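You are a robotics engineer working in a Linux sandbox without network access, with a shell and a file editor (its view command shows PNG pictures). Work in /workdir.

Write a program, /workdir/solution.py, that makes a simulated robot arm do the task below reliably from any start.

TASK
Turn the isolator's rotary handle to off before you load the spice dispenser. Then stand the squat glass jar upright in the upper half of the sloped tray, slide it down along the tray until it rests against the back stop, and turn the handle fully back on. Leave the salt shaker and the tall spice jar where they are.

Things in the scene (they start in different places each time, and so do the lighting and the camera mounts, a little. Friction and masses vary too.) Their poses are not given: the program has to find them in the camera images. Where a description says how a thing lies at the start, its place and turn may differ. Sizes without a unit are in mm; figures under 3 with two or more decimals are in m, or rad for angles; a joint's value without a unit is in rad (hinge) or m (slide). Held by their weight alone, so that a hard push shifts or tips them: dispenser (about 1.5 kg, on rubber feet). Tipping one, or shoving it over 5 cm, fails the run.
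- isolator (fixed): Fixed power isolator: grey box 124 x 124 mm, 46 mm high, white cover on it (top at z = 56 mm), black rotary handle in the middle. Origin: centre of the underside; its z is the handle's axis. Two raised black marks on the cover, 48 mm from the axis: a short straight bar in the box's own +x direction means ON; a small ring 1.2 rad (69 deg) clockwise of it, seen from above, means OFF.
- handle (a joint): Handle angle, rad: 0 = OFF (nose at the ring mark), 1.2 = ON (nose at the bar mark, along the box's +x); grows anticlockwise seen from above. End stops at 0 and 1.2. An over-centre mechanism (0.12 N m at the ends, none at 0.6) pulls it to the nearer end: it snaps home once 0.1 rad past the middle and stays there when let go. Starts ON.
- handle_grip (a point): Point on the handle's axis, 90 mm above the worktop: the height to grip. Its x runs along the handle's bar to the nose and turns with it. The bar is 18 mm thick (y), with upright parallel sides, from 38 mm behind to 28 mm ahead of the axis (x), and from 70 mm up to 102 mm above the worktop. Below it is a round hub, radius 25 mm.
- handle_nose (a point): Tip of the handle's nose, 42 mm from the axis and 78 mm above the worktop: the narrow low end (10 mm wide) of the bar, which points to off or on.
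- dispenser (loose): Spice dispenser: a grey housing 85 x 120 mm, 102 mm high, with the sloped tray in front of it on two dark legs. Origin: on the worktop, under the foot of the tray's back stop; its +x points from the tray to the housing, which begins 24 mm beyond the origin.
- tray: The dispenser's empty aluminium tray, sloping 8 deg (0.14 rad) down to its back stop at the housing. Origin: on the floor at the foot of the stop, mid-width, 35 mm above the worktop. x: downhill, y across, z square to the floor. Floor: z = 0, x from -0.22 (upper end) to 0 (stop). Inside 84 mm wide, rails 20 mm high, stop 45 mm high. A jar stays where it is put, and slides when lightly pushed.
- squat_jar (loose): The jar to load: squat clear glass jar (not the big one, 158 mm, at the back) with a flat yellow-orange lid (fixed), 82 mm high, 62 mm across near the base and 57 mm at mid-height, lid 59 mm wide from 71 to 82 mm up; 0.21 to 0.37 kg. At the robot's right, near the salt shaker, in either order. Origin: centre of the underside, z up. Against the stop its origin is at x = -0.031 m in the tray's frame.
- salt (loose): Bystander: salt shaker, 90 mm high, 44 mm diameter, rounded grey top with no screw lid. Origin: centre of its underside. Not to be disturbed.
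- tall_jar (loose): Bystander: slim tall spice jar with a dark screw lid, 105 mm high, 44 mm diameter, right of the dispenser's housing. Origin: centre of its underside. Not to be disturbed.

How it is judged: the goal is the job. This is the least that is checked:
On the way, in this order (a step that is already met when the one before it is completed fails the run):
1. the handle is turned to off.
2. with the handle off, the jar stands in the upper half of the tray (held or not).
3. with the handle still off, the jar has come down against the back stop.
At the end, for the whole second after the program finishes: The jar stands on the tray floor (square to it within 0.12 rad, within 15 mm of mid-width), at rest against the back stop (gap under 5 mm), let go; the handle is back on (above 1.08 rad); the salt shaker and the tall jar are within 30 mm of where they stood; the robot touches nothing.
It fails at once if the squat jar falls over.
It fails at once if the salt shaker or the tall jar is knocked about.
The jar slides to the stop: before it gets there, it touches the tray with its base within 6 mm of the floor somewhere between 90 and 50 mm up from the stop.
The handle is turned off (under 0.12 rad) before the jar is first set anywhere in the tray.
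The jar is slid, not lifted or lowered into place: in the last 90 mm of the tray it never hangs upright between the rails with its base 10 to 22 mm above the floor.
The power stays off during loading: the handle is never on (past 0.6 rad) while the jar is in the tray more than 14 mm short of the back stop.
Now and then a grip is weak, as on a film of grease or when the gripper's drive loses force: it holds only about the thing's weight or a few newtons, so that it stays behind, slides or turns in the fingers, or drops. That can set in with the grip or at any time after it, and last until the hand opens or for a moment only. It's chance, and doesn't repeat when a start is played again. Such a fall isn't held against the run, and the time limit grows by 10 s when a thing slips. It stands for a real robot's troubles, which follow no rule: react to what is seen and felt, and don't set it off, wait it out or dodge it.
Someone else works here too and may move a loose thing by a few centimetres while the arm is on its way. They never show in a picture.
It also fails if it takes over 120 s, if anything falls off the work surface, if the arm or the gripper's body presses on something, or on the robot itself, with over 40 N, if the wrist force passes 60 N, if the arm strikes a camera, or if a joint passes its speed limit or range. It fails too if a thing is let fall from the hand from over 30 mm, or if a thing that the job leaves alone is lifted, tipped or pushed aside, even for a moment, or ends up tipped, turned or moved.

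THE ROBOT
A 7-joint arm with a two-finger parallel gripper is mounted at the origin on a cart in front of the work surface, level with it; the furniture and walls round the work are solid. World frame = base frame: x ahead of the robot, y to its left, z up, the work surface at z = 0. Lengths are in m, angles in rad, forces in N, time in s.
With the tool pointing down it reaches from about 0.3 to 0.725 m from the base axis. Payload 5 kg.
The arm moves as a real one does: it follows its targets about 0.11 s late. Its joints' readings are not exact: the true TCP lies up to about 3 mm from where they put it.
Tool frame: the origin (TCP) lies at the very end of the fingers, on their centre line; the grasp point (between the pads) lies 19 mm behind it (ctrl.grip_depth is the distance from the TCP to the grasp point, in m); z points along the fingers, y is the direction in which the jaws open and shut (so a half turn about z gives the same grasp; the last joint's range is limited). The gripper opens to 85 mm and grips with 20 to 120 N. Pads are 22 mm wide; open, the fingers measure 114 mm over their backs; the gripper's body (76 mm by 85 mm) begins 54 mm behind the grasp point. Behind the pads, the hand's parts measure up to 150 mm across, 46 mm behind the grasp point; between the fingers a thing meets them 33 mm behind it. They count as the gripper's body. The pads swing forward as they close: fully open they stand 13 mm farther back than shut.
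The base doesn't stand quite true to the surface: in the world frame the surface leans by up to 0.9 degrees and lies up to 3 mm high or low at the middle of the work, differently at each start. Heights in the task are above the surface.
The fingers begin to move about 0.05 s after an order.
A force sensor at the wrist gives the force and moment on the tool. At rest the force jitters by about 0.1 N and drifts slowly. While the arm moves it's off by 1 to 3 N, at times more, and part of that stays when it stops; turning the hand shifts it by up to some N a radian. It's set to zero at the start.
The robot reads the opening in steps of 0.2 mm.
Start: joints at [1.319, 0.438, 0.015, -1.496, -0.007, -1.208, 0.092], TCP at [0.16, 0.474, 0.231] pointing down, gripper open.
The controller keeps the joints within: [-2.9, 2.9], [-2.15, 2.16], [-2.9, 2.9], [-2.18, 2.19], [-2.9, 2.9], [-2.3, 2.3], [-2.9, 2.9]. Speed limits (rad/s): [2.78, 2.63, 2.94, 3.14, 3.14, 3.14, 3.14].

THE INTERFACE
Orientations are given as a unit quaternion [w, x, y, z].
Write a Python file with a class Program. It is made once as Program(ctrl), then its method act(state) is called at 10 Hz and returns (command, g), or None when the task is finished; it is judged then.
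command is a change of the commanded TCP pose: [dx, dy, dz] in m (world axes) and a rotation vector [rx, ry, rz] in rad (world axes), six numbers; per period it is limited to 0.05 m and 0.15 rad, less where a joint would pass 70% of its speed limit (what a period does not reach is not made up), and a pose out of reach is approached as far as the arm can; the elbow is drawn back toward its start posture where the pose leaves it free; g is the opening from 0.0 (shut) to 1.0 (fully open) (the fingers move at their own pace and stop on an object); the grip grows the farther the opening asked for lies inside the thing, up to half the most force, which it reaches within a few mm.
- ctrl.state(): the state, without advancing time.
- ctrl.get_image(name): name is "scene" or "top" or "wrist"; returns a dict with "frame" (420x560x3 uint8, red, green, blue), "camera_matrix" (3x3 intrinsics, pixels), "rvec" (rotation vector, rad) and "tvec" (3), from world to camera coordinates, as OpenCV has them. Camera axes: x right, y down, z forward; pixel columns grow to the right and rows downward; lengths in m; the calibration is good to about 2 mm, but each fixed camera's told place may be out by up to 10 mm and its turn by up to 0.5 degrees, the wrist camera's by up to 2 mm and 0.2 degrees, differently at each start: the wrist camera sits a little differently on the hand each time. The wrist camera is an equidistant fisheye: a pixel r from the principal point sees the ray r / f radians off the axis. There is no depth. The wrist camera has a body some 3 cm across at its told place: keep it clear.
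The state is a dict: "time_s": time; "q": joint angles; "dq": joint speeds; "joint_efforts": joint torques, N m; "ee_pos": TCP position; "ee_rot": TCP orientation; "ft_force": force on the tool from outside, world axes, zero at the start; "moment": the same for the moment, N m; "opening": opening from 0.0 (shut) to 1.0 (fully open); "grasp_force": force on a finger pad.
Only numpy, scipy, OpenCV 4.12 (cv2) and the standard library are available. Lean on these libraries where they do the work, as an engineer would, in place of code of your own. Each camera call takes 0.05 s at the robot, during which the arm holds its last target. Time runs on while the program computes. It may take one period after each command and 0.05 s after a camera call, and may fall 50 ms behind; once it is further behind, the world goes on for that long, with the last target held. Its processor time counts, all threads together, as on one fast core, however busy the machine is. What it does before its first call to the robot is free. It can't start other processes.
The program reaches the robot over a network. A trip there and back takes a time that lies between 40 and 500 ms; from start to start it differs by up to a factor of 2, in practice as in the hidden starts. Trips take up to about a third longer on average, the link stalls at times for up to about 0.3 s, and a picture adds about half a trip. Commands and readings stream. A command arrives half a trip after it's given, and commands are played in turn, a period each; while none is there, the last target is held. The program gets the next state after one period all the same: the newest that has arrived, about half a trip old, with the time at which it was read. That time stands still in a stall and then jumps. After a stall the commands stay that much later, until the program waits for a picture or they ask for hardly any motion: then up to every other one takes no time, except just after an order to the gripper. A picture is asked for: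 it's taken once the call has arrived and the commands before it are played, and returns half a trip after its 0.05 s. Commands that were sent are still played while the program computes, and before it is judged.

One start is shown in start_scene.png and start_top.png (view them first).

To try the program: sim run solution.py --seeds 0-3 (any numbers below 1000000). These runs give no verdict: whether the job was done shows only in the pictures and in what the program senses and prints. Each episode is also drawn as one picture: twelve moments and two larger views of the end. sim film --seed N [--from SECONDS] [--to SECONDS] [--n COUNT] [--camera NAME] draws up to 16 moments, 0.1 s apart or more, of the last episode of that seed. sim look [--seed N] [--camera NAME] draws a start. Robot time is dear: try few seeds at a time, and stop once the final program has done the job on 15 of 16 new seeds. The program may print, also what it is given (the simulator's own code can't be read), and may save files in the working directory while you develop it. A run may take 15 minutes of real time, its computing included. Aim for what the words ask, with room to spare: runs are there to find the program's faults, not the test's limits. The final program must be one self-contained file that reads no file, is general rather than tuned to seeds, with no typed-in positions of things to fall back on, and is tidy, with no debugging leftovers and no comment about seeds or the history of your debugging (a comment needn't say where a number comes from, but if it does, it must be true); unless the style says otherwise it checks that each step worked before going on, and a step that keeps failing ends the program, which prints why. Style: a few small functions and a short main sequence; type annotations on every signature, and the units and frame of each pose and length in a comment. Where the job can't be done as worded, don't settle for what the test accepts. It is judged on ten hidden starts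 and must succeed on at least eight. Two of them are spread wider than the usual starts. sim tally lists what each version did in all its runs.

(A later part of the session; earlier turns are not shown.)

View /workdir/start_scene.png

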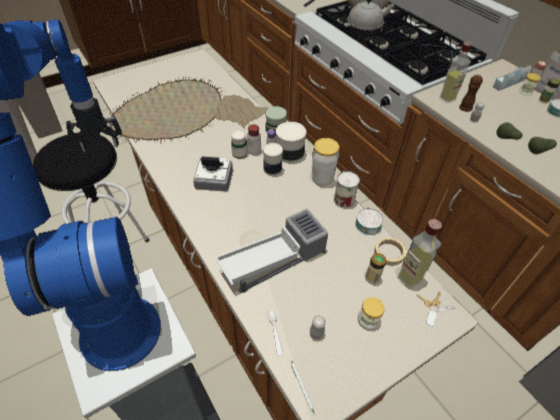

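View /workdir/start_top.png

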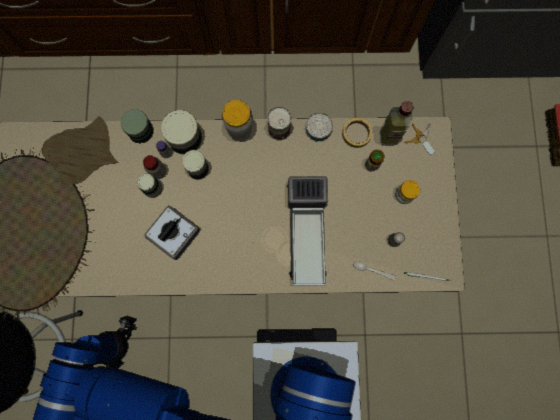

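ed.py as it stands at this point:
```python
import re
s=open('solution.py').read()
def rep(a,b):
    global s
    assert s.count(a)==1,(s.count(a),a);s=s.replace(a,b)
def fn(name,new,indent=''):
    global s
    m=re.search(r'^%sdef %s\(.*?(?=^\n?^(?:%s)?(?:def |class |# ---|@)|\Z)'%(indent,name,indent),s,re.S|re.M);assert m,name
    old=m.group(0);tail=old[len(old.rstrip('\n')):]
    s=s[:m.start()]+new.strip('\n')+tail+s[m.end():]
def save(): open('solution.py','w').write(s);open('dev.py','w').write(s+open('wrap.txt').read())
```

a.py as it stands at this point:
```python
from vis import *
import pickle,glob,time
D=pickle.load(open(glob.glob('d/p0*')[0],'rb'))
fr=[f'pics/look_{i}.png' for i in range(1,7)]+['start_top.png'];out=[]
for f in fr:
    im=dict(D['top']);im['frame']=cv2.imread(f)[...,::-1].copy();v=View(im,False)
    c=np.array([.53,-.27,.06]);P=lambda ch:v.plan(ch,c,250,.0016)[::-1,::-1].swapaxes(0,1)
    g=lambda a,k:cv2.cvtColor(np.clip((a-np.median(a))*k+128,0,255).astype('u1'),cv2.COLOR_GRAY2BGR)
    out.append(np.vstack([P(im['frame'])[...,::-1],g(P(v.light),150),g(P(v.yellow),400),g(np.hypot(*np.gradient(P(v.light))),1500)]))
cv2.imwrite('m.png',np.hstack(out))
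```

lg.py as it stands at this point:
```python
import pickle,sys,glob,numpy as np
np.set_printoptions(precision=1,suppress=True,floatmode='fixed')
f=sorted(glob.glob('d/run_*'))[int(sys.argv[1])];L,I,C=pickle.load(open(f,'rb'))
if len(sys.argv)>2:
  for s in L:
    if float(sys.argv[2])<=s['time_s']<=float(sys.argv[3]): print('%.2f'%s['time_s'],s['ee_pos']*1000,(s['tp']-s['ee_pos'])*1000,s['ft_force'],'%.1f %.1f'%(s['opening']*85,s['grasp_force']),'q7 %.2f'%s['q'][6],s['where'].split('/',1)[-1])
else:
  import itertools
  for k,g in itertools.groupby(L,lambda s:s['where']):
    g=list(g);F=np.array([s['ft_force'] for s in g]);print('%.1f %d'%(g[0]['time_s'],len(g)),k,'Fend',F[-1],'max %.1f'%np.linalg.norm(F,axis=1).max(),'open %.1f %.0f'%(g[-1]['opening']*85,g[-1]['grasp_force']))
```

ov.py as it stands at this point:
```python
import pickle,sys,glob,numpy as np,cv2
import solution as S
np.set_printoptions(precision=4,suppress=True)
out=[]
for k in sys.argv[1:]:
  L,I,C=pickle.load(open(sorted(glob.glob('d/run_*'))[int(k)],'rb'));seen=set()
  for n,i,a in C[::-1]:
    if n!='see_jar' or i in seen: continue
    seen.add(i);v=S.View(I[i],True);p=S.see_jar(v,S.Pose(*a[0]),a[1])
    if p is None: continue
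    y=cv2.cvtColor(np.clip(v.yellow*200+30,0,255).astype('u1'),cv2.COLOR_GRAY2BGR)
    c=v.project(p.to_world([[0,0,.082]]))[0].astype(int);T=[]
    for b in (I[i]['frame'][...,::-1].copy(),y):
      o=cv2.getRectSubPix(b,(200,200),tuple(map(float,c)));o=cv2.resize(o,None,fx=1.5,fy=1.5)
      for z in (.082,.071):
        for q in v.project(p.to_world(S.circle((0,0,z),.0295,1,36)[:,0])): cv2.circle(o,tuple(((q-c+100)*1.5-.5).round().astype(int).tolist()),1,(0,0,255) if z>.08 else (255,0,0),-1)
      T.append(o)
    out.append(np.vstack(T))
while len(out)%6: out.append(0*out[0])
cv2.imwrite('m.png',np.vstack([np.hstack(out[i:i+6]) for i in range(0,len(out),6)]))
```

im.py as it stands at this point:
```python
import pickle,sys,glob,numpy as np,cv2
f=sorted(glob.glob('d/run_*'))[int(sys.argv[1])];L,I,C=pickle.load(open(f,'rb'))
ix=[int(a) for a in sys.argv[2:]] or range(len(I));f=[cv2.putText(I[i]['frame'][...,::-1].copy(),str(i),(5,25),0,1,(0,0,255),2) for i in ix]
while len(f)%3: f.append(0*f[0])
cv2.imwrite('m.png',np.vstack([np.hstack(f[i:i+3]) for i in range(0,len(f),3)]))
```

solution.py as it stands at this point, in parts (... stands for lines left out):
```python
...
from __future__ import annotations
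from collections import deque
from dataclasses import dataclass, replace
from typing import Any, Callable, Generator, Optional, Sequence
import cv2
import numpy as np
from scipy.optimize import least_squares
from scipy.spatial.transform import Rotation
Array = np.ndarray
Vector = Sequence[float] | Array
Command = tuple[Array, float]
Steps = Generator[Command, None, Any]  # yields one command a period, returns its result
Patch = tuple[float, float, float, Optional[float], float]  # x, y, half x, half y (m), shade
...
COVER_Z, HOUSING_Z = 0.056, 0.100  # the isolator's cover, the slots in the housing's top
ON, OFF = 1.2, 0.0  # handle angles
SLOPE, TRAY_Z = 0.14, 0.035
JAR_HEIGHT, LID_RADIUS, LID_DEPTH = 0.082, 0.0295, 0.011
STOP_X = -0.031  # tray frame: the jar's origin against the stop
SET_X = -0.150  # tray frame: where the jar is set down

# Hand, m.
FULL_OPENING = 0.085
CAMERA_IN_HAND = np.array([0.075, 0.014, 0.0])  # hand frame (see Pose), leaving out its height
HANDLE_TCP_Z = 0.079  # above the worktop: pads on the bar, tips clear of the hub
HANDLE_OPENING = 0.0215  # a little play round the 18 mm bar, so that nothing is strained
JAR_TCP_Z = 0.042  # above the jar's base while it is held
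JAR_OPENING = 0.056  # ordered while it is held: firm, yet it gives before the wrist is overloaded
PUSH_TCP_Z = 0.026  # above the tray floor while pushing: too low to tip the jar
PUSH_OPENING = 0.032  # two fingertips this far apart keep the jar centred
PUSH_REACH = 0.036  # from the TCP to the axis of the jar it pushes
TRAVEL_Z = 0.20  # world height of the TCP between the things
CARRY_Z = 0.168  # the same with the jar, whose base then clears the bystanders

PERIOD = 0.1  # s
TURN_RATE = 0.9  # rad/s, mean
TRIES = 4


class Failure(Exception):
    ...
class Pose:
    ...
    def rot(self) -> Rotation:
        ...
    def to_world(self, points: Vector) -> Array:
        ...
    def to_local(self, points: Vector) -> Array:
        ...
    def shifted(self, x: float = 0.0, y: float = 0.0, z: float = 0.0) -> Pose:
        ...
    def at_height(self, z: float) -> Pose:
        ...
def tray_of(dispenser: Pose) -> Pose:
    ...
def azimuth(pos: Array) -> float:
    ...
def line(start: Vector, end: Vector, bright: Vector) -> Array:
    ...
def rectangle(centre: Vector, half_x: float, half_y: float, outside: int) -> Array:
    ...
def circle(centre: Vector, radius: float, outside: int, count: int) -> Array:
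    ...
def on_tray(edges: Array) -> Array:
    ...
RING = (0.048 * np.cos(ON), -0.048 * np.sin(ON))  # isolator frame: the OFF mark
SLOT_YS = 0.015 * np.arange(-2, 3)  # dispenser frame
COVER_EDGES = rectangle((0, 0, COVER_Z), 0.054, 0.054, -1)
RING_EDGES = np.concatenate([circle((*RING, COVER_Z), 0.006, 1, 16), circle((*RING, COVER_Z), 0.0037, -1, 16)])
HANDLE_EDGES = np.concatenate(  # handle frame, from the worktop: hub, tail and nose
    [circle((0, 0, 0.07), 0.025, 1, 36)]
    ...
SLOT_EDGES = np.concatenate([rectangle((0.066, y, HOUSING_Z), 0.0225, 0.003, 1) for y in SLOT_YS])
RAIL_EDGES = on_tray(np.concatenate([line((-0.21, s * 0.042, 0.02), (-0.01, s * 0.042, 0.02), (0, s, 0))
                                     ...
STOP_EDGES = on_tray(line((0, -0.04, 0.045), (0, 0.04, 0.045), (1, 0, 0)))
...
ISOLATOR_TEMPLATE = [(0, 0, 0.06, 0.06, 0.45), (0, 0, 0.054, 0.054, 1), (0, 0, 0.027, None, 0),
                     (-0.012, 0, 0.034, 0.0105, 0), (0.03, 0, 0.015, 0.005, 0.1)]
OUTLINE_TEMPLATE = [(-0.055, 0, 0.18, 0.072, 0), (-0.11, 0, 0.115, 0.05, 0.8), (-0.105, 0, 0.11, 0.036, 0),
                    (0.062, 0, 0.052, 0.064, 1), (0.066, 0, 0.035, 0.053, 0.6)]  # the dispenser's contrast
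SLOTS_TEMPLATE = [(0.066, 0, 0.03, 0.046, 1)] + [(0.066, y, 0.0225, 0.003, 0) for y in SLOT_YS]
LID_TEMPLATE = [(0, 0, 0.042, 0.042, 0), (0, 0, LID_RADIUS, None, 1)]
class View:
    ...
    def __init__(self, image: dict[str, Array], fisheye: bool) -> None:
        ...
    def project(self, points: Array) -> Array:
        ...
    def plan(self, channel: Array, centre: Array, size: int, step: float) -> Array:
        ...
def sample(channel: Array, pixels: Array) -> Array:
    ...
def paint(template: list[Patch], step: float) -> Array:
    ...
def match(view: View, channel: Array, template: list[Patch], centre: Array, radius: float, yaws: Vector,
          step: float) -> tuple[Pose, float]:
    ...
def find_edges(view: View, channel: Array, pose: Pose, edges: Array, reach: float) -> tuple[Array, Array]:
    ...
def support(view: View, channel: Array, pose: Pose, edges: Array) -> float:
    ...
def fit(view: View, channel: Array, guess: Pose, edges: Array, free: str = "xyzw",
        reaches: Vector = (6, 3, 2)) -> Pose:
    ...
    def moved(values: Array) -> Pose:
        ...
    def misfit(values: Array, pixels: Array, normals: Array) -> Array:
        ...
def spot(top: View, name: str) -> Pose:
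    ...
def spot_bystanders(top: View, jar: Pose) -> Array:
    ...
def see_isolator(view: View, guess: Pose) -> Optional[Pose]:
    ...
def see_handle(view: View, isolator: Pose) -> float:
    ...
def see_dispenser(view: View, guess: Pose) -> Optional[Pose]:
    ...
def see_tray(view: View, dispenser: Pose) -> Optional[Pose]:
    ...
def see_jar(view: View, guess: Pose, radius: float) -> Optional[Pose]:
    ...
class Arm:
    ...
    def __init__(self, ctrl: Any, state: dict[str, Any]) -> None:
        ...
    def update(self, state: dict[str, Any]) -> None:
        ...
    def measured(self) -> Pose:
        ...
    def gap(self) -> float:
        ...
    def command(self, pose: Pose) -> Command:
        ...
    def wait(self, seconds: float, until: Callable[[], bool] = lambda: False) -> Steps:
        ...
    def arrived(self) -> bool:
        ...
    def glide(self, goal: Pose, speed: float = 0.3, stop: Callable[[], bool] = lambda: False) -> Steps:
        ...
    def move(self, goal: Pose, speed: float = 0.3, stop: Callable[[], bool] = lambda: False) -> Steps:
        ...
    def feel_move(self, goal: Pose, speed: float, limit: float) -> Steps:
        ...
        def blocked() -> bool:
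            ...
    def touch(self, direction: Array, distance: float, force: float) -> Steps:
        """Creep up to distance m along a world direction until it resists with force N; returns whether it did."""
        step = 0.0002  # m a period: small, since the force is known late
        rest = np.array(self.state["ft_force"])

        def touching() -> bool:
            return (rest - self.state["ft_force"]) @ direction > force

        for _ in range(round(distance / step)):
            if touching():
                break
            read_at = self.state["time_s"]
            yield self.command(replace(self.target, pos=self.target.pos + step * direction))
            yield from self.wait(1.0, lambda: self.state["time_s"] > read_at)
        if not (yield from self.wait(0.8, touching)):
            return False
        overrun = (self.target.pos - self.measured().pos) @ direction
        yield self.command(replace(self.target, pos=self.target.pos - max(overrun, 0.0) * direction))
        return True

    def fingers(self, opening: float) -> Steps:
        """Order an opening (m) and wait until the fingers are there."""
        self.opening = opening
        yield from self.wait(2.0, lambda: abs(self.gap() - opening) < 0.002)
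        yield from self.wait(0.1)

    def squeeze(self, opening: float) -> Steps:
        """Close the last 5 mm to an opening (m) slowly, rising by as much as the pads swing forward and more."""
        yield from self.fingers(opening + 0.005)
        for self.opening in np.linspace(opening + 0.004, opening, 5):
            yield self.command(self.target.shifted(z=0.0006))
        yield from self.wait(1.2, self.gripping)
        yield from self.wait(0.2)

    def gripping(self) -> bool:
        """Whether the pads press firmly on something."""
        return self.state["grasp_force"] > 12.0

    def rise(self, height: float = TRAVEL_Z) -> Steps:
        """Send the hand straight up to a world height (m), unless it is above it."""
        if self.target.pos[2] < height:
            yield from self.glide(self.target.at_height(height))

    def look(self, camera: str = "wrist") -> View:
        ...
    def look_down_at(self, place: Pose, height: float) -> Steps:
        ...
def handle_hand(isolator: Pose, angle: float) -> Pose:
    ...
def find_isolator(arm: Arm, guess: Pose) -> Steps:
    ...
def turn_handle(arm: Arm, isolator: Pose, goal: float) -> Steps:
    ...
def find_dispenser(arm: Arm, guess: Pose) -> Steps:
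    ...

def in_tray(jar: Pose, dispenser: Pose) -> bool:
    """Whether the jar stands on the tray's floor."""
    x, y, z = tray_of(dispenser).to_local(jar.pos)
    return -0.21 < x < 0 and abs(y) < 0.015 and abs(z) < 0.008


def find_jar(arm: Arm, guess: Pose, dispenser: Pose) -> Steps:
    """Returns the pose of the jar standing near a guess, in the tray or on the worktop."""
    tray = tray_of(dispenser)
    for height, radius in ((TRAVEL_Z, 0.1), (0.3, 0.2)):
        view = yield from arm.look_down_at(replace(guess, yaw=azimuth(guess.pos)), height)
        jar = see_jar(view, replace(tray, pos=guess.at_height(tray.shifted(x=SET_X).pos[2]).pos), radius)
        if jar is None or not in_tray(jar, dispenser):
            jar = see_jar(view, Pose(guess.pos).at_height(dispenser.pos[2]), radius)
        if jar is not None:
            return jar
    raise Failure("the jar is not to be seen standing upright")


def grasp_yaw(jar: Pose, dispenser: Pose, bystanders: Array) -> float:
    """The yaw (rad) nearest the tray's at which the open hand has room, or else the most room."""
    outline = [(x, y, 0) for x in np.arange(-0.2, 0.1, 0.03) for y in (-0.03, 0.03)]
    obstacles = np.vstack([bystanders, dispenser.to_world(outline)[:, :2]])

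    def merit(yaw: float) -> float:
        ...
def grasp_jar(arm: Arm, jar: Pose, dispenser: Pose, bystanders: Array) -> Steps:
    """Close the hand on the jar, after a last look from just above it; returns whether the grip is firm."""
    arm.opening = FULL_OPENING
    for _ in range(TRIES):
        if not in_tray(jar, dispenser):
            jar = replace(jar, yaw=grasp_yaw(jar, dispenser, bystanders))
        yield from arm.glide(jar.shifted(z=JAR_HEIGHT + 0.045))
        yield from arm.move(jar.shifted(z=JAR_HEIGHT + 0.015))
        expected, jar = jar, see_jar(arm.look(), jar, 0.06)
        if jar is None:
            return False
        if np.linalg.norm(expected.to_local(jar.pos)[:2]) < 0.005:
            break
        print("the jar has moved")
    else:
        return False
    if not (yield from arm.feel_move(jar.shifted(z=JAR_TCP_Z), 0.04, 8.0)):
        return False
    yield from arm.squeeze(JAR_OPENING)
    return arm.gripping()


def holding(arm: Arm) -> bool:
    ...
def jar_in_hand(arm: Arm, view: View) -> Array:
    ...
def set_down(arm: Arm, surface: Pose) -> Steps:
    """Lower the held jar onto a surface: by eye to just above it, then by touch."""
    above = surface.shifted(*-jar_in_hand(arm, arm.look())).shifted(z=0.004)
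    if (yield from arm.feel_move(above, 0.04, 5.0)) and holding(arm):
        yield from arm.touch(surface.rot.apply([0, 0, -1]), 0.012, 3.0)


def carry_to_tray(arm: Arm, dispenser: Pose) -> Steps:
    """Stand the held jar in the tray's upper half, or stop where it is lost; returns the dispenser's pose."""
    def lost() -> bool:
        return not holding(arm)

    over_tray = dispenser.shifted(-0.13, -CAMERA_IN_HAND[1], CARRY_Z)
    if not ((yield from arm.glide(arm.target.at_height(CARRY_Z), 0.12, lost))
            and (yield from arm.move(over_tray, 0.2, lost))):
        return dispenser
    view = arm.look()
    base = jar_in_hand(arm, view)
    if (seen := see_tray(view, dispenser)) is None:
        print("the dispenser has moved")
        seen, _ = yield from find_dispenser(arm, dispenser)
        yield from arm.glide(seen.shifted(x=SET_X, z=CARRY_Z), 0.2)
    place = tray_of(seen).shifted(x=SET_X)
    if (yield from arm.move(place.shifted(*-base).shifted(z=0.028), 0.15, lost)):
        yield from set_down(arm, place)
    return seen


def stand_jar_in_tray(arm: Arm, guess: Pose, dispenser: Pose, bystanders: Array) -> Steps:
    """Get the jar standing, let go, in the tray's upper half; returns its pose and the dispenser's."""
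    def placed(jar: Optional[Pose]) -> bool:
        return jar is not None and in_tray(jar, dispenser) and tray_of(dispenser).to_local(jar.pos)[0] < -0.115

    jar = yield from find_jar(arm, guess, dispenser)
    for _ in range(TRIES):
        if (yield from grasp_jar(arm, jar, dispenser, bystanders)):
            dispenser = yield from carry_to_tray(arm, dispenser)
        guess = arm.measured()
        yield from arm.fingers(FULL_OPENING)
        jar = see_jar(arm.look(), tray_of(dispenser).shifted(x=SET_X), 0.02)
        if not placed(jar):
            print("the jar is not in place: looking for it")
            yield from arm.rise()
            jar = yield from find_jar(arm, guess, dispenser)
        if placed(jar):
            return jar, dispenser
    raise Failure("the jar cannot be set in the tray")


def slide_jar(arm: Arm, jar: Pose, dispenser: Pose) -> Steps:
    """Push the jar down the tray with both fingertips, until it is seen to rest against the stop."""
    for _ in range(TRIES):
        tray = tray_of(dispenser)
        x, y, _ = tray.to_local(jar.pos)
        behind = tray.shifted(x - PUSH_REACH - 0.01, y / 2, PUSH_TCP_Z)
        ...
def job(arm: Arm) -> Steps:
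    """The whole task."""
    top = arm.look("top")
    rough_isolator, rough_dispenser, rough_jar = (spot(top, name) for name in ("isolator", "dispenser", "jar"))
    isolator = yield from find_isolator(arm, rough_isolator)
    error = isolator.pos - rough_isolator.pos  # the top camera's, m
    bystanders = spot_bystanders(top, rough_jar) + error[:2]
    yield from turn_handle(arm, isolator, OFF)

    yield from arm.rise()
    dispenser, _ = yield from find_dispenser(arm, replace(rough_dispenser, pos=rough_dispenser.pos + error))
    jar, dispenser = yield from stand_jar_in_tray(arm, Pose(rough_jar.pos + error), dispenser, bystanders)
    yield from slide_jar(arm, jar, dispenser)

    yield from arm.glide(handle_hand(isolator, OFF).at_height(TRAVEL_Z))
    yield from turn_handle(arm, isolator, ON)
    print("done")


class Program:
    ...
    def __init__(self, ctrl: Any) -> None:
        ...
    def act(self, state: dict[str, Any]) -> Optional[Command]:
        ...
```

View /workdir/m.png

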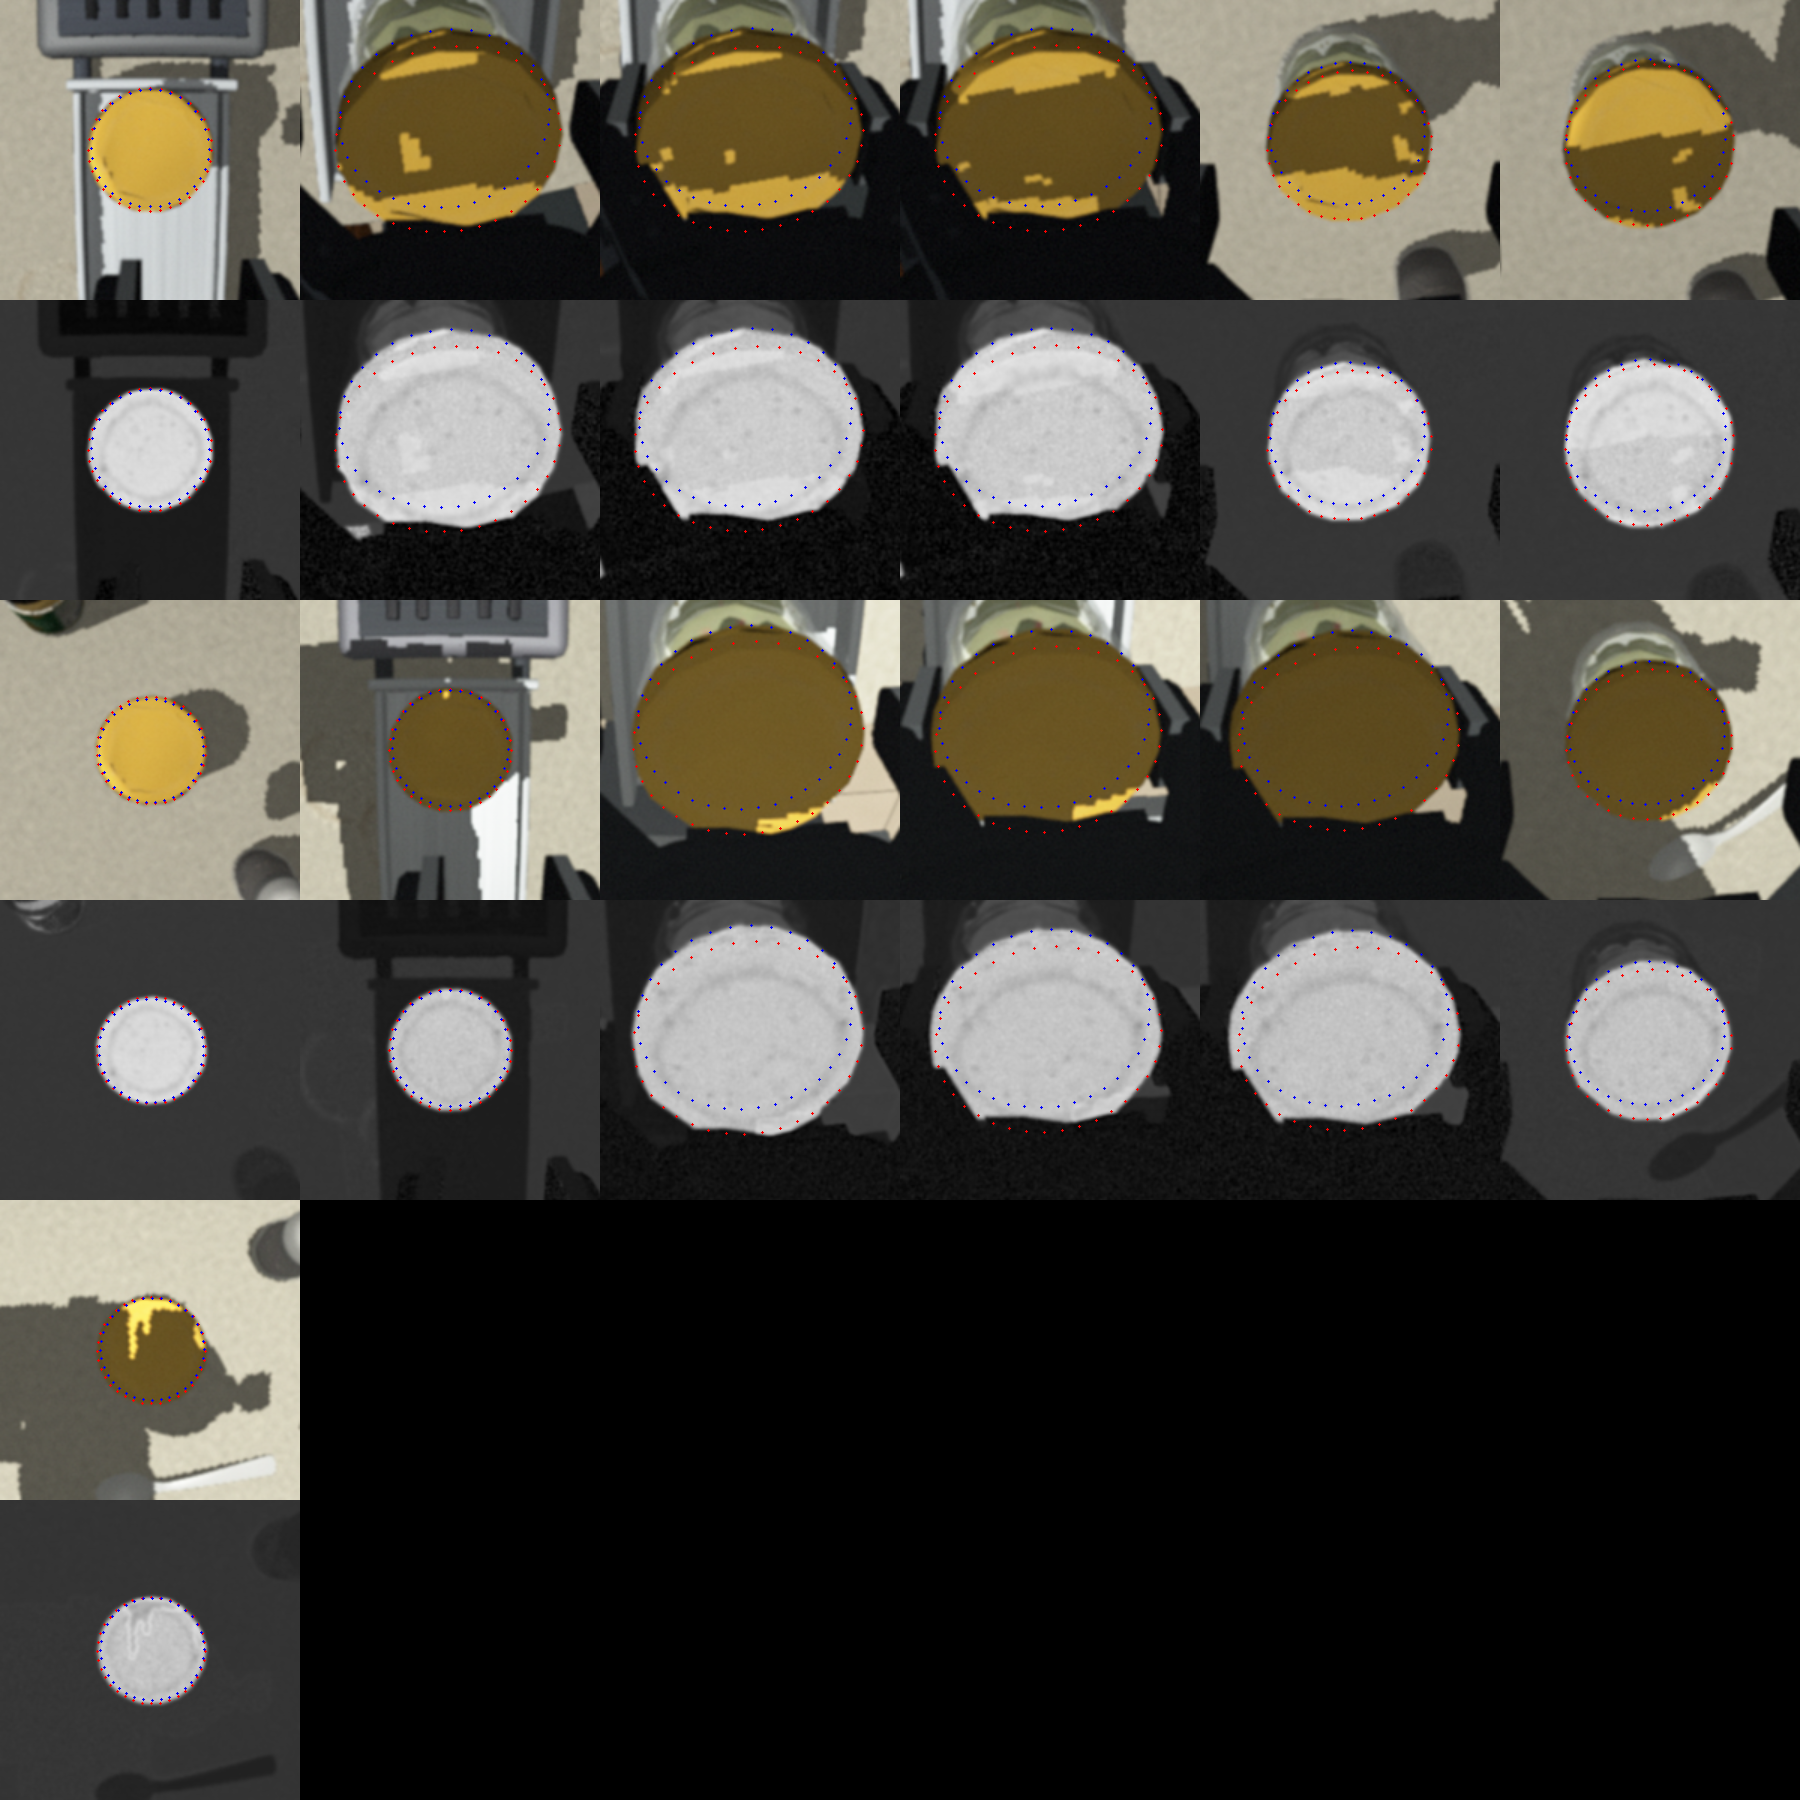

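```bash
cd /workdir; cat > e2.py <<'E'
from ed import *
rep("HANDLE_TCP_Z = 0.079","HANDLE_TCP_Z = 0.082")
rep("JAR_TCP_Z = 0.042  # above the jar's base while it is held","JAR_TCP_Z = 0.045  # above the jar's base while it is held\nSQUEEZE_RISE = 0.006  # the hand starts this much lower, as it rises while it closes")
rep("JAR_OPENING = 0.056  # ordered while it is held: firm, yet it gives before the wrist is overloaded","JAR_OPENING = 0.054  # ordered while it is held: far enough inside it for a firm grip")
rep("CARRY_Z = 0.168","CARRY_Z = 0.17")
fn('squeeze','''
    def squeeze(self, opening: float) -> Steps:
        """Close the last 9 mm to an opening (m) while rising 12 mm.

        The pads swing forward as they close; from a hand at rest they would press the thing down hard.
        """
        yield from self.fingers(opening + 0.009)
        for margin in (0.009, 0.009, 0.009, 0.0075, 0.006, 0.004, 0.002, 0.0):
            self.opening = opening + margin
            yield self.command(self.target.shifted(z=0.0015))
        yield from self.wait(1.2, self.gripping)
        yield from self.wait(0.2)
''','    ')
rep("arm.feel_move(jar.shifted(z=JAR_TCP_Z), 0.04, 8.0)","arm.feel_move(jar.shifted(z=JAR_TCP_Z - SQUEEZE_RISE), 0.04, 8.0)")
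rep("step = 0.0002 ","step = 0.00025 ")
rep("abs(y) < 0.015 and abs(z) < 0.008","abs(y) < 0.015 and abs(z) < 0.014")
fn('find_jar','''
def find_jar(arm: Arm, guess: Pose, dispenser: Pose) -> Steps:
    """Returns the pose of the jar standing near a guess, in the tray or on the worktop."""
    tray, spot_on = tray_of(dispenser), Pose(guess.pos, azimuth(guess.pos))
    for ahead, height, radius in ((0.0, TRAVEL_Z, 0.1), (0.06, 0.3, 0.2)):
        view = yield from arm.look_down_at(spot_on.shifted(x=ahead), height)
        jar = see_jar(view, replace(tray, pos=guess.at_height(tray.shifted(x=-0.11).pos[2]).pos), radius)
        if jar is None or not in_tray(jar, dispenser):
            jar = see_jar(view, Pose(guess.pos).at_height(dispenser.pos[2]), radius)
        if jar is not None:
            return jar
    raise Failure("the jar is not to be seen standing upright")
'''.replace('spot_on','place'))
fn('set_down','''
def set_down(arm: Arm, dispenser: Pose) -> Steps:
    """Stand the held jar in the tray's upper half: by eye to just above the floor, then by touch."""
    place = tray_of(dispenser).shifted(x=SET_X)
    above = place.shifted(*-jar_in_hand(arm, arm.look())).shifted(z=0.004)
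    if (yield from arm.feel_move(above, 0.04, 5.0)) and holding(arm):
        yield from arm.touch(place.rot.apply([0, 0, -1]), 0.022, 3.0)
''')
fn('carry_to_tray','''
def carry_to_tray(arm: Arm, dispenser: Pose) -> Steps:
    """Bring the held jar just over its place in the tray, or stop where it is lost; returns the dispenser's pose."""
    def lost() -> bool:
        return not holding(arm)

    over_tray = dispenser.shifted(-0.13, -CAMERA_IN_HAND[1], CARRY_Z)
    if not ((yield from arm.glide(arm.target.at_height(over_tray.pos[2]), 0.12, lost))
            and (yield from arm.move(over_tray, 0.2, lost))):
        return dispenser
    view = arm.look()
    base = jar_in_hand(arm, view)
    if (seen := see_tray(view, dispenser)) is None:
        print("the dispenser may have moved")
        seen, _ = yield from find_dispenser(arm, dispenser)
        yield from arm.glide(seen.shifted(x=SET_X, z=CARRY_Z), 0.2, lost)
    yield from arm.move(tray_of(seen).shifted(x=SET_X, z=0.028).shifted(*-base), 0.15, lost)
    return seen
''')
rep("CARRY_Z = 0.17  # the same with the jar, whose base then clears the bystanders","CARRY_Z = 0.17  # above the worktop with the jar, whose base then clears the bystanders")
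fn('stand_jar_in_tray','''
def stand_jar_in_tray(arm: Arm, guess: Pose, dispenser: Pose, bystanders: Array) -> Steps:
    """Get the jar standing in the tray's upper half and let it go; returns its pose and the dispenser's."""
    jar = yield from find_jar(arm, guess, dispenser)
    for _ in range(TRIES):
        lowered = False
        if (yield from grasp_jar(arm, jar, dispenser, bystanders)):
            if not in_tray(jar, dispenser):  # one that fell into the lower half is only drawn back along the floor
                dispenser = yield from carry_to_tray(arm, dispenser)
            if lowered := holding(arm):
                yield from set_down(arm, dispenser)
        guess = arm.measured()
        yield from arm.fingers(FULL_OPENING)
        jar = see_jar(arm.look(), tray_of(dispenser).shifted(x=SET_X), 0.02) if lowered else None
        if jar is None or not in_tray(jar, dispenser):
            print("the jar is not where it was to be set: looking for it")
            yield from arm.rise()
            jar = yield from find_jar(arm, tray_of(dispenser).shifted(x=-0.08) if lowered else guess, dispenser)
        if in_tray(jar, dispenser) and (lowered or tray_of(dispenser).to_local(jar.pos)[0] < -0.115):
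            return jar, dispenser
    raise Failure("the jar cannot be set in the tray")
''')
save()
E
python3 e2.py && time sim run dev.py --seeds 4-7 | grep -v spot; for k in -1 -2 -3 -4; do python3 lg.py $k | grep -E "squeeze|touch|carry_to_tray/glide|tray/fingers"; echo; done
```

```text
seed 4: ran (64.88 s, 1.76 s of it while the program computed)
  peaks (forces smoothed over 0.04 s; joint_speed as a share of its limit): {'wrist_N': 19.69, 'joint_speed': 0.52}
  printed:
      4.4 see_isolator #1 (array([0.5091, 0.2358, 0.0008]), -0.24) cpu 0.21
    /workdir/d/run_1799220834.959.pkl
    handle seen at -0.01 rad
      18.4 see_dispenser #3 (array([0.6126, 0.0057, 0.0037]), -0.209) cpu 0.06
      21.1 see_jar #4 (array([ 0.4556, -0.1943,  0.0004]), -0.209) cpu 0.03
      21.1 see_jar #4 (array([ 0.4662, -0.1966, -0.0016]), 0.0) cpu 0.02
      21.1 grasp_yaw #4 -0.199063317311307 cpu 0.00
      23.9 see_jar #5 (array([ 0.4653, -0.197 ,  0.0017]), -0.199) cpu 0.03
      31.6 see_jar #6 None cpu 0.04
      31.6 jar_in_hand #6 [0.0, 0.0, -0.045] cpu 0.04
      31.6 see_tray #6 (array([0.6118, 0.006 , 0.0037]), -0.209) cpu 0.01
      33.5 see_jar #7 (array([0.4718, 0.0365, 0.089 ]), -0.209) cpu 0.05
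      33.5 jar_in_hand #7 [0.001, 0.0007, -0.0432] cpu 0.05
      39.2 see_jar #8 (array([0.4852, 0.0335, 0.0557]), -0.209) cpu 0.04
      51.3 see_dispenser #9 (array([0.6126, 0.0058, 0.0039]), -0.209) cpu 0.05
      51.3 see_jar #9 (array([0.5817, 0.0131, 0.0368]), -0.209) cpu 0.03
    jar seen 0.1 mm from the stop
    handle seen at 1.19 rad
    done
seed 5: ran (70.49 s, 1.42 s of it while the program computed)
  peaks (forces smoothed over 0.04 s; joint_speed as a share of its limit): {'wrist_N': 18.04, 'joint_speed': 0.47}
  printed:
      4.3 see_isolator #1 (array([0.4738, 0.2882, 0.0007]), -0.674) cpu 0.22
    /workdir/d/run_1799220826.130.pkl
    handle seen at -0.03 rad
      18.9 see_dispenser #3 (array([0.6307, 0.1017, 0.0018]), -0.115) cpu 0.06
      22.0 see_jar #4 (array([ 0.5128, -0.189 , -0.0059]), -0.115) cpu 0.03
      22.0 see_jar #4 (array([ 0.5236, -0.1902, -0.008 ]), 0.0) cpu 0.03
      22.0 grasp_yaw #4 0.15150304783292062 cpu 0.00
      24.9 see_jar #5 (array([ 0.5224, -0.1899, -0.0064]), 0.152) cpu 0.03
      33.4 see_jar #6 (array([0.4991, 0.1016, 0.1214]), -0.115) cpu 0.06
      33.4 jar_in_hand #6 [-0.0007, -0.0012, -0.0504] cpu 0.06
      33.4 see_tray #6 (array([0.6297, 0.1016, 0.0018]), -0.113) cpu 0.02
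      35.2 see_jar #7 (array([0.4886, 0.1201, 0.0889]), -0.113) cpu 0.04
      35.2 jar_in_hand #7 [0.0011, 0.0012, -0.0466] cpu 0.04
      41.6 see_jar #8 None cpu 0.04
    the jar is not where it was to be set: looking for it
      45.0 see_jar #9 (array([0.6006, 0.1067, 0.0379]), -0.113) cpu 0.03
      56.6 see_dispenser #10 (array([0.6306, 0.1017, 0.0013]), -0.115) cpu 0.05
      56.6 see_jar #10 (array([0.5993, 0.1053, 0.0327]), -0.115) cpu 0.03
    jar seen -0.3 mm from the stop
    handle seen at 1.21 rad
    done
seed 6: ran (61.73 s, 1.62 s of it while the program computed)
  peaks (forces smoothed over 0.04 s; joint_speed as a share of its limit): {'wrist_N': 18.4, 'joint_speed': 0.48}
  printed:
      4.1 see_isolator #1 (array([0.4787, 0.3922, 0.0047]), -0.06) cpu 0.21
    /workdir/d/run_1799220824.342.pkl
    handle seen at 0.02 rad
      17.7 see_dispenser #3 (array([0.6438, 0.0036, 0.0052]), -0.064) cpu 0.06
      20.5 see_jar #4 (array([ 0.4657, -0.1946,  0.0019]), -0.064) cpu 0.04
      20.5 see_jar #4 (array([ 0.4767, -0.1953,  0.0003]), 0.0) cpu 0.02
      20.5 grasp_yaw #4 0.11106596359665016 cpu 0.00
      23.0 see_jar #5 (array([ 0.4759, -0.1959,  0.0025]), 0.111) cpu 0.03
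      30.1 see_jar #6 (array([ 0.5148, -0.0012,  0.1362]), -0.064) cpu 0.04
      30.1 jar_in_hand #6 [0.0016, 0.0009, -0.039] cpu 0.04
      30.1 see_tray #6 (array([0.6432, 0.0037, 0.0052]), -0.066) cpu 0.01
      31.8 see_jar #7 (array([0.4985, 0.0125, 0.0874]), -0.066) cpu 0.05
      31.8 jar_in_hand #7 [0.0015, 0.0002, -0.0404] cpu 0.05
      36.7 see_jar #8 (array([0.4994, 0.013 , 0.0599]), -0.066) cpu 0.03
      49.1 see_dispenser #9 (array([0.6438, 0.0037, 0.0056]), -0.064) cpu 0.05
      49.1 see_jar #9 (array([0.6118, 0.0056, 0.0389]), -0.064) cpu 0.03
    jar seen 0.5 mm from the stop
    handle seen at 1.19 rad
    done
seed 7: ran (64.09 s, 0.7 s of it while the program computed)
  peaks (forces smoothed over 0.04 s; joint_speed as a share of its limit): {'wrist_N': 28.55, 'joint_speed': 0.44}
  printed:
      3.4 see_isolator #1 (array([0.4953, 0.3476, 0.0051]), 0.082) cpu 0.22
    /workdir/d/run_1799220824.612.pkl
    handle seen at -0.01 rad
      17.0 see_dispenser #3 (array([ 0.5436, -0.035 ,  0.0034]), -0.144) cpu 0.06
      19.4 see_jar #4 (array([ 0.4426, -0.2115, -0.0037]), -0.144) cpu 0.03
      19.4 see_jar #4 (array([ 0.4535, -0.2131, -0.0059]), 0.0) cpu 0.03
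      19.4 grasp_yaw #4 -0.13923424952691343 cpu 0.00
      22.0 see_jar #5 (array([ 0.4519, -0.2137, -0.0052]), -0.139) cpu 0.03
      29.2 see_jar #6 (array([ 0.4139, -0.0296,  0.134 ]), -0.144) cpu 0.05
      29.2 jar_in_hand #6 [0.0009, 0.0008, -0.0394] cpu 0.05
      29.2 see_tray #6 (array([ 0.5432, -0.0342,  0.0034]), -0.139) cpu 0.02
      30.8 see_jar #7 (array([ 0.4003, -0.0132,  0.0848]), -0.139) cpu 0.05
      30.8 jar_in_hand #7 [0.0015, 0.0019, -0.0417] cpu 0.05
      37.5 see_jar #8 None cpu 0.06
    the jar is not where it was to be set: looking for it
      40.5 see_jar #9 (array([ 0.5138, -0.0297,  0.0378]), -0.139) cpu 0.03
      51.5 see_dispenser #10 (array([ 0.5437, -0.035 ,  0.0034]), -0.142) cpu 0.05
      51.5 see_jar #10 (array([ 0.5131, -0.028 ,  0.0347]), -0.142) cpu 0.03
    jar seen -0.5 mm from the stop
    handle seen at 1.20 rad
    done
seed 4 drawn, picture: /workdir/pics/film_10_4.png
seed 5 drawn, picture: /workdir/pics/film_10_5.png
seed 6 drawn, picture: /workdir/pics/film_10_6.png
seed 7 drawn, picture: /workdir/pics/film_10_7.png
4 run
26.3 7 stand_jar_in_tray/grasp_jar/squeeze/fingers/wait Fend [0.1 1.7 0.1] max 1.7 open 63.2 0
27.0 8 stand_jar_in_tray/grasp_jar/squeeze Fend [0.3 0.7 0.0] max 1.8 open 62.4 1
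27.8 4 stand_jar_in_tray/grasp_jar/squeeze/wait Fend [ 0.1  1.9 -3.1] max 4.1 open 57.4 64
28.2 11 stand_jar_in_tray/carry_to_tray/glide Fend [-0.3  1.5 -3.4] max 4.4 open 57.4 64
35.5 19 stand_jar_in_tray/set_down/touch Fend [ 0.2  1.7 -3.0] max 3.6 open 57.4 64
37.3 1 stand_jar_in_tray/set_down/touch/wait Fend [ 0.2  1.7 -3.0] max 3.5 open 57.4 64
37.5 9 stand_jar_in_tray/set_down/touch Fend [0.5 1.5 2.2] max 3.7 open 57.6 65
38.4 8 stand_jar_in_tray/fingers/wait Fend [0.4 1.7 0.2] max 19.9 open 84.4 0
46.4 22 slide_jar/touch Fend [-3.1  1.8  1.9] max 4.0 open 32.0 2

27.7 8 stand_jar_in_tray/grasp_jar/squeeze/fingers/wait Fend [ 1.0 -0.4  0.0] max 1.2 open 63.0 0
28.5 8 stand_jar_in_tray/grasp_jar/squeeze Fend [ 0.7 -0.3 -0.0] max 1.1 open 63.0 0
29.3 4 stand_jar_in_tray/grasp_jar/squeeze/wait Fend [ 1.2 -0.5 -3.6] max 3.8 open 57.6 64
29.7 11 stand_jar_in_tray/carry_to_tray/glide Fend [ 1.3  0.3 -2.9] max 4.2 open 57.6 65
37.0 3 stand_jar_in_tray/set_down/touch Fend [ 1.4 -0.5 -3.5] max 4.0 open 57.4 65
37.2 1 stand_jar_in_tray/set_down/touch/wait Fend [ 1.4 -0.5 -3.5] max 3.8 open 57.4 65
37.5 33 stand_jar_in_tray/set_down/touch Fend [ 2.2 -1.0  0.4] max 4.0 open 57.4 65
40.8 8 stand_jar_in_tray/fingers/wait Fend [ 1.4 -0.7  0.2] max 16.3 open 85.0 0
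52.6 13 slide_jar/touch Fend [-2.7 -0.1  1.3] max 3.0 open 32.0 2

24.5 7 stand_jar_in_tray/grasp_jar/squeeze/fingers/wait Fend [-0.1 -1.5  0.2] max 1.5 open 63.0 0
25.2 8 stand_jar_in_tray/grasp_jar/squeeze Fend [-0.3 -1.2 -0.3] max 1.7 open 61.6 0
25.9 3 stand_jar_in_tray/grasp_jar/squeeze/wait Fend [-0.4 -1.1 -3.3] max 3.5 open 58.0 67
26.2 11 stand_jar_in_tray/carry_to_tray/glide Fend [ 0.4 -1.2 -3.1] max 4.8 open 58.0 67
32.4 44 stand_jar_in_tray/set_down/touch Fend [-0.1 -1.1  1.8] max 3.5 open 58.0 67
36.8 7 stand_jar_in_tray/fingers/wait Fend [-0.2 -1.2 -0.1] max 16.5 open 85.0 0
47.2 18 slide_jar/touch Fend [-3.6 -0.3  0.7] max 3.6 open 32.0 1

25.3 6 stand_jar_in_tray/grasp_jar/squeeze/fingers/wait Fend [ 1.1 -1.1 -0.0] max 1.6 open 63.6 0
26.0 8 stand_jar_in_tray/grasp_jar/squeeze Fend [ 0.8 -1.4 -0.4] max 2.1 open 61.4 0
26.8 3 stand_jar_in_tray/grasp_jar/squeeze/wait Fend [ 1.0 -1.1 -2.5] max 2.9 open 57.8 65
27.1 11 stand_jar_in_tray/carry_to_tray/glide Fend [ 1.1 -1.2 -2.3] max 3.8 open 57.8 65
33.4 26 stand_jar_in_tray/set_down/touch Fend [ 1.0 -2.1  3.0] max 3.8 open 57.8 66
36.0 7 stand_jar_in_tray/fingers/wait Fend [ 0.8 -1.6  0.0] max 13.0 open 85.0 0
44.1 23 slide_jar/touch Fend [-2.1 -1.2  1.2] max 2.7 open 32.0 1


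real	2m2.756s
user	0m0.048s
sys	0m0.011s
```

```bash
cd /workdir; sim film --seed 7 --from 37.2 --to 39.6 --n 16 --camera wrist; python3 lg.py -3 36.2 37.6; python3 lg.py -2 40.3 41.7;python3 lg.py -4 35.6 36.8; python3 ov.py -1 -2 -3; python3 im.py -1 6 7 8
```

View /workdir/m.png

```text
picture: /workdir/pics/part_1_7.png
36.23 [399.4 -15.6  96.9] [-0.1 -0.3 -1.7] [-0.4 -1.4 -3.0] 58.0 66.7 q7 0.14 set_down/touch
36.33 [399.3 -15.7  96.6] [-0.0 -0.3 -1.7] [-0.1 -1.2 -3.1] 58.0 66.7 q7 0.14 set_down/touch
36.44 [399.5 -15.7  96.4] [-0.2 -0.3 -1.7] [-0.2 -1.2 -3.1] 58.0 66.7 q7 0.14 set_down/touch
36.55 [399.6 -15.6  96.2] [-0.4 -0.3 -1.7] [-0.1 -1.1 -3.1] 58.0 66.7 q7 0.14 set_down/touch
36.63 [399.7 -15.6  96.0] [-0.5 -0.3 -1.8] [-0.3 -1.3 -3.1] 58.0 66.7 q7 0.14 set_down/touch
36.74 [399.8 -15.6  95.8] [-0.4 -0.4  0.0] [-0.1 -1.1  1.8] 58.0 67.3 q7 0.14 set_down/touch
36.82 [399.9 -15.7  95.7] [-0.4 -0.3  0.1] [-0.2 -1.2  5.3] 58.0 67.6 q7 0.14 fingers/wait
36.89 [400.0 -15.7  95.7] [-0.5 -0.3  0.2] [-0.1 -1.2  8.5] 58.0 67.9 q7 0.14 fingers/wait
36.98 [400.1 -15.7  95.6] [-0.7 -0.3  0.2] [ 0.1 -1.0 12.5] 58.0 68.4 q7 0.14 fingers/wait
37.12 [400.2 -15.8  95.6] [-0.8 -0.2  0.3] [ 0.4 -0.9 16.5] 58.0 68.8 q7 0.14 fingers/wait
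37.22 [400.1 -15.8  95.5] [-0.7 -0.2  0.4] [-0.7 -1.4 -0.2] 61.4 0.0 q7 0.14 fingers/wait
37.33 [400.1 -15.8  95.5] [-0.7 -0.2  0.3] [-0.1 -1.2 -0.0] 76.4 0.0 q7 0.14 fingers/wait
37.44 [400.1 -15.7  95.5] [-0.7 -0.3  0.4] [-0.2 -1.2 -0.1] 85.0 0.0 q7 0.14 fingers/wait
37.54 [400.1 -15.7  95.5] [-0.7 -0.3  2.9] [-0.3 -1.2 -0.1] 85.0 0.0 q7 0.14 rise/glide
40.32 [487.1 117.4 101.9] [-0.3 -0.8 -1.9] [ 1.5 -0.6 -3.4] 57.4 64.6 q7 0.40 set_down/touch
40.42 [487.1 117.4 101.7] [-0.3 -0.8 -1.9] [ 1.4 -0.7 -3.4] 57.4 64.6 q7 0.40 set_down/touch
40.48 [487.0 117.4 101.5] [-0.3 -0.8 -2.0] [ 1.4 -0.7 -3.5] 57.4 64.6 q7 0.40 set_down/touch
40.62 [487.0 117.4 101.2] [-0.4 -0.8 -1.9] [ 1.9 -0.8 -1.4] 57.4 64.7 q7 0.40 set_down/touch
40.70 [487.2 117.5 101.1] [-0.2 -0.9  0.0] [ 2.2 -1.0  0.4] 57.4 64.8 q7 0.40 set_down/touch
40.76 [487.2 117.5 101.1] [-0.3 -0.9  0.1] [ 2.5 -1.5  2.3] 57.4 64.9 q7 0.40 fingers/wait
40.92 [487.4 117.5 100.9] [-0.4 -0.9  0.2] [ 3.1 -2.6  8.9] 57.4 65.3 q7 0.40 fingers/wait
41.00 [487.5 117.5 100.9] [-0.5 -0.9  0.3] [ 3.0 -2.9 11.3] 57.4 65.4 q7 0.40 fingers/wait
41.09 [487.5 117.5 100.8] [-0.6 -0.9  0.3] [ 2.8 -3.2 14.6] 57.4 65.6 q7 0.40 fingers/wait
41.18 [487.5 117.5 100.7] [-0.6 -0.9  0.4] [ 2.9 -3.3 15.7] 57.4 65.7 q7 0.40 fingers/wait
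41.29 [487.5 117.6 100.7] [-0.5 -1.0  0.4] [ 1.9 -0.9  0.9] 63.2 0.0 q7 0.40 fingers/wait
41.42 [487.5 117.6 100.7] [-0.5 -1.0  0.5] [ 1.4 -0.5 -0.0] 80.2 0.0 q7 0.40 fingers/wait
41.52 [487.5 117.6 100.7] [-0.5 -0.9  0.5] [ 1.4 -0.7  0.2] 85.0 0.0 q7 0.40 fingers/wait
41.62 [487.5 117.6 100.7] [-0.5 -1.0  2.9] [ 1.4 -0.6  0.2] 85.0 0.0 q7 0.40 rise/glide
35.64 [499.1  12.9 101.4] [-0.3  0.1 -1.9] [ 0.8 -1.5 -2.6] 57.8 65.2 q7 0.18 set_down/touch
35.74 [499.1  12.9 101.2] [-0.3  0.1 -1.9] [ 0.7 -1.5 -2.5] 57.8 65.2 q7 0.18 set_down/touch
35.84 [499.0  12.9 100.9] [-0.2  0.1 -1.8] [ 1.1 -1.7 -0.9] 57.8 65.3 q7 0.18 set_down/touch
35.93 [499.1  12.9 100.8] [-0.1  0.1  0.0] [ 1.0 -2.1  3.0] 57.8 65.7 q7 0.18 set_down/touch
36.03 [499.3  12.9 100.8] [-0.3  0.1  0.1] [ 0.8 -1.6  5.1] 57.8 65.9 q7 0.18 fingers/wait
36.13 [499.5  13.0 100.7] [-0.5  0.0  0.1] [ 0.8 -1.7  9.6] 57.8 66.2 q7 0.18 fingers/wait
36.24 [499.6  13.0 100.6] [-0.6  0.0  0.2] [ 1.0 -1.8 12.3] 57.8 66.5 q7 0.18 fingers/wait
36.33 [499.7  13.0 100.6] [-0.7  0.0  0.2] [ 1.0 -1.7 12.9] 57.8 66.5 q7 0.18 fingers/wait
36.40 [499.6  13.0 100.5] [-0.6  0.0  0.3] [ 0.0 -1.3 -2.2] 59.4 13.7 q7 0.18 fingers/wait
36.40 [499.6  13.0 100.5] [-0.6  0.0  0.3] [ 0.0 -1.3 -2.2] 59.4 13.7 q7 0.18 fingers/wait
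36.64 [499.6  13.0 100.5] [-0.6  0.0  0.3] [ 0.8 -1.6  0.0] 85.0 0.0 q7 0.18 fingers/wait
36.74 [499.7  13.7 100.4] [-2.6 -0.6  0.9] [ 0.7 -1.5 -0.2] 85.0 0.0 q7 0.18 move/glide
```

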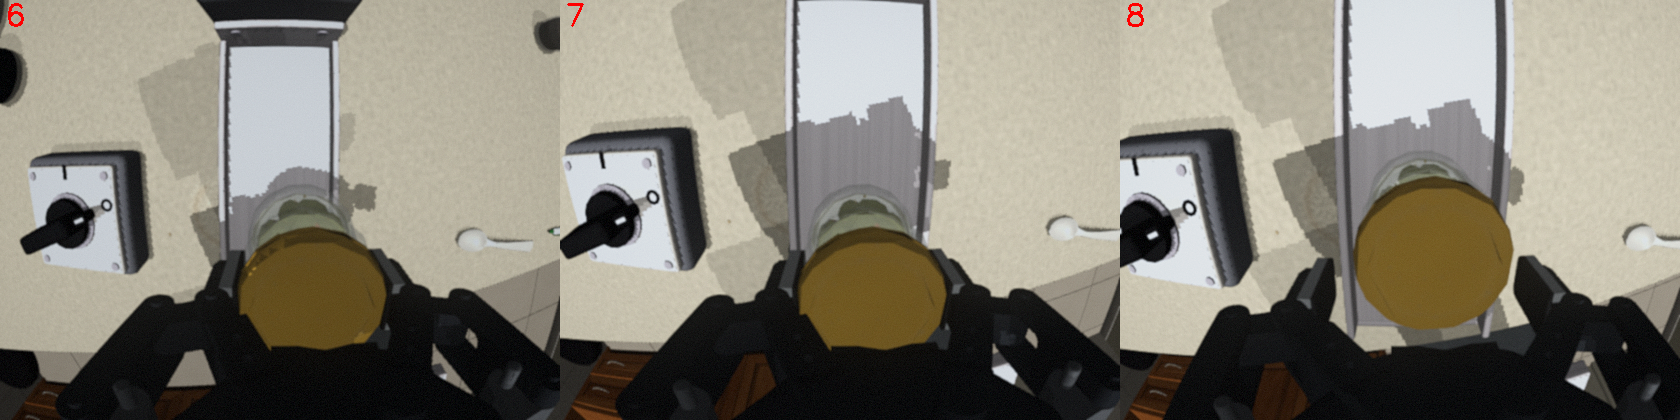

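View /workdir/pics/part_1_7.png

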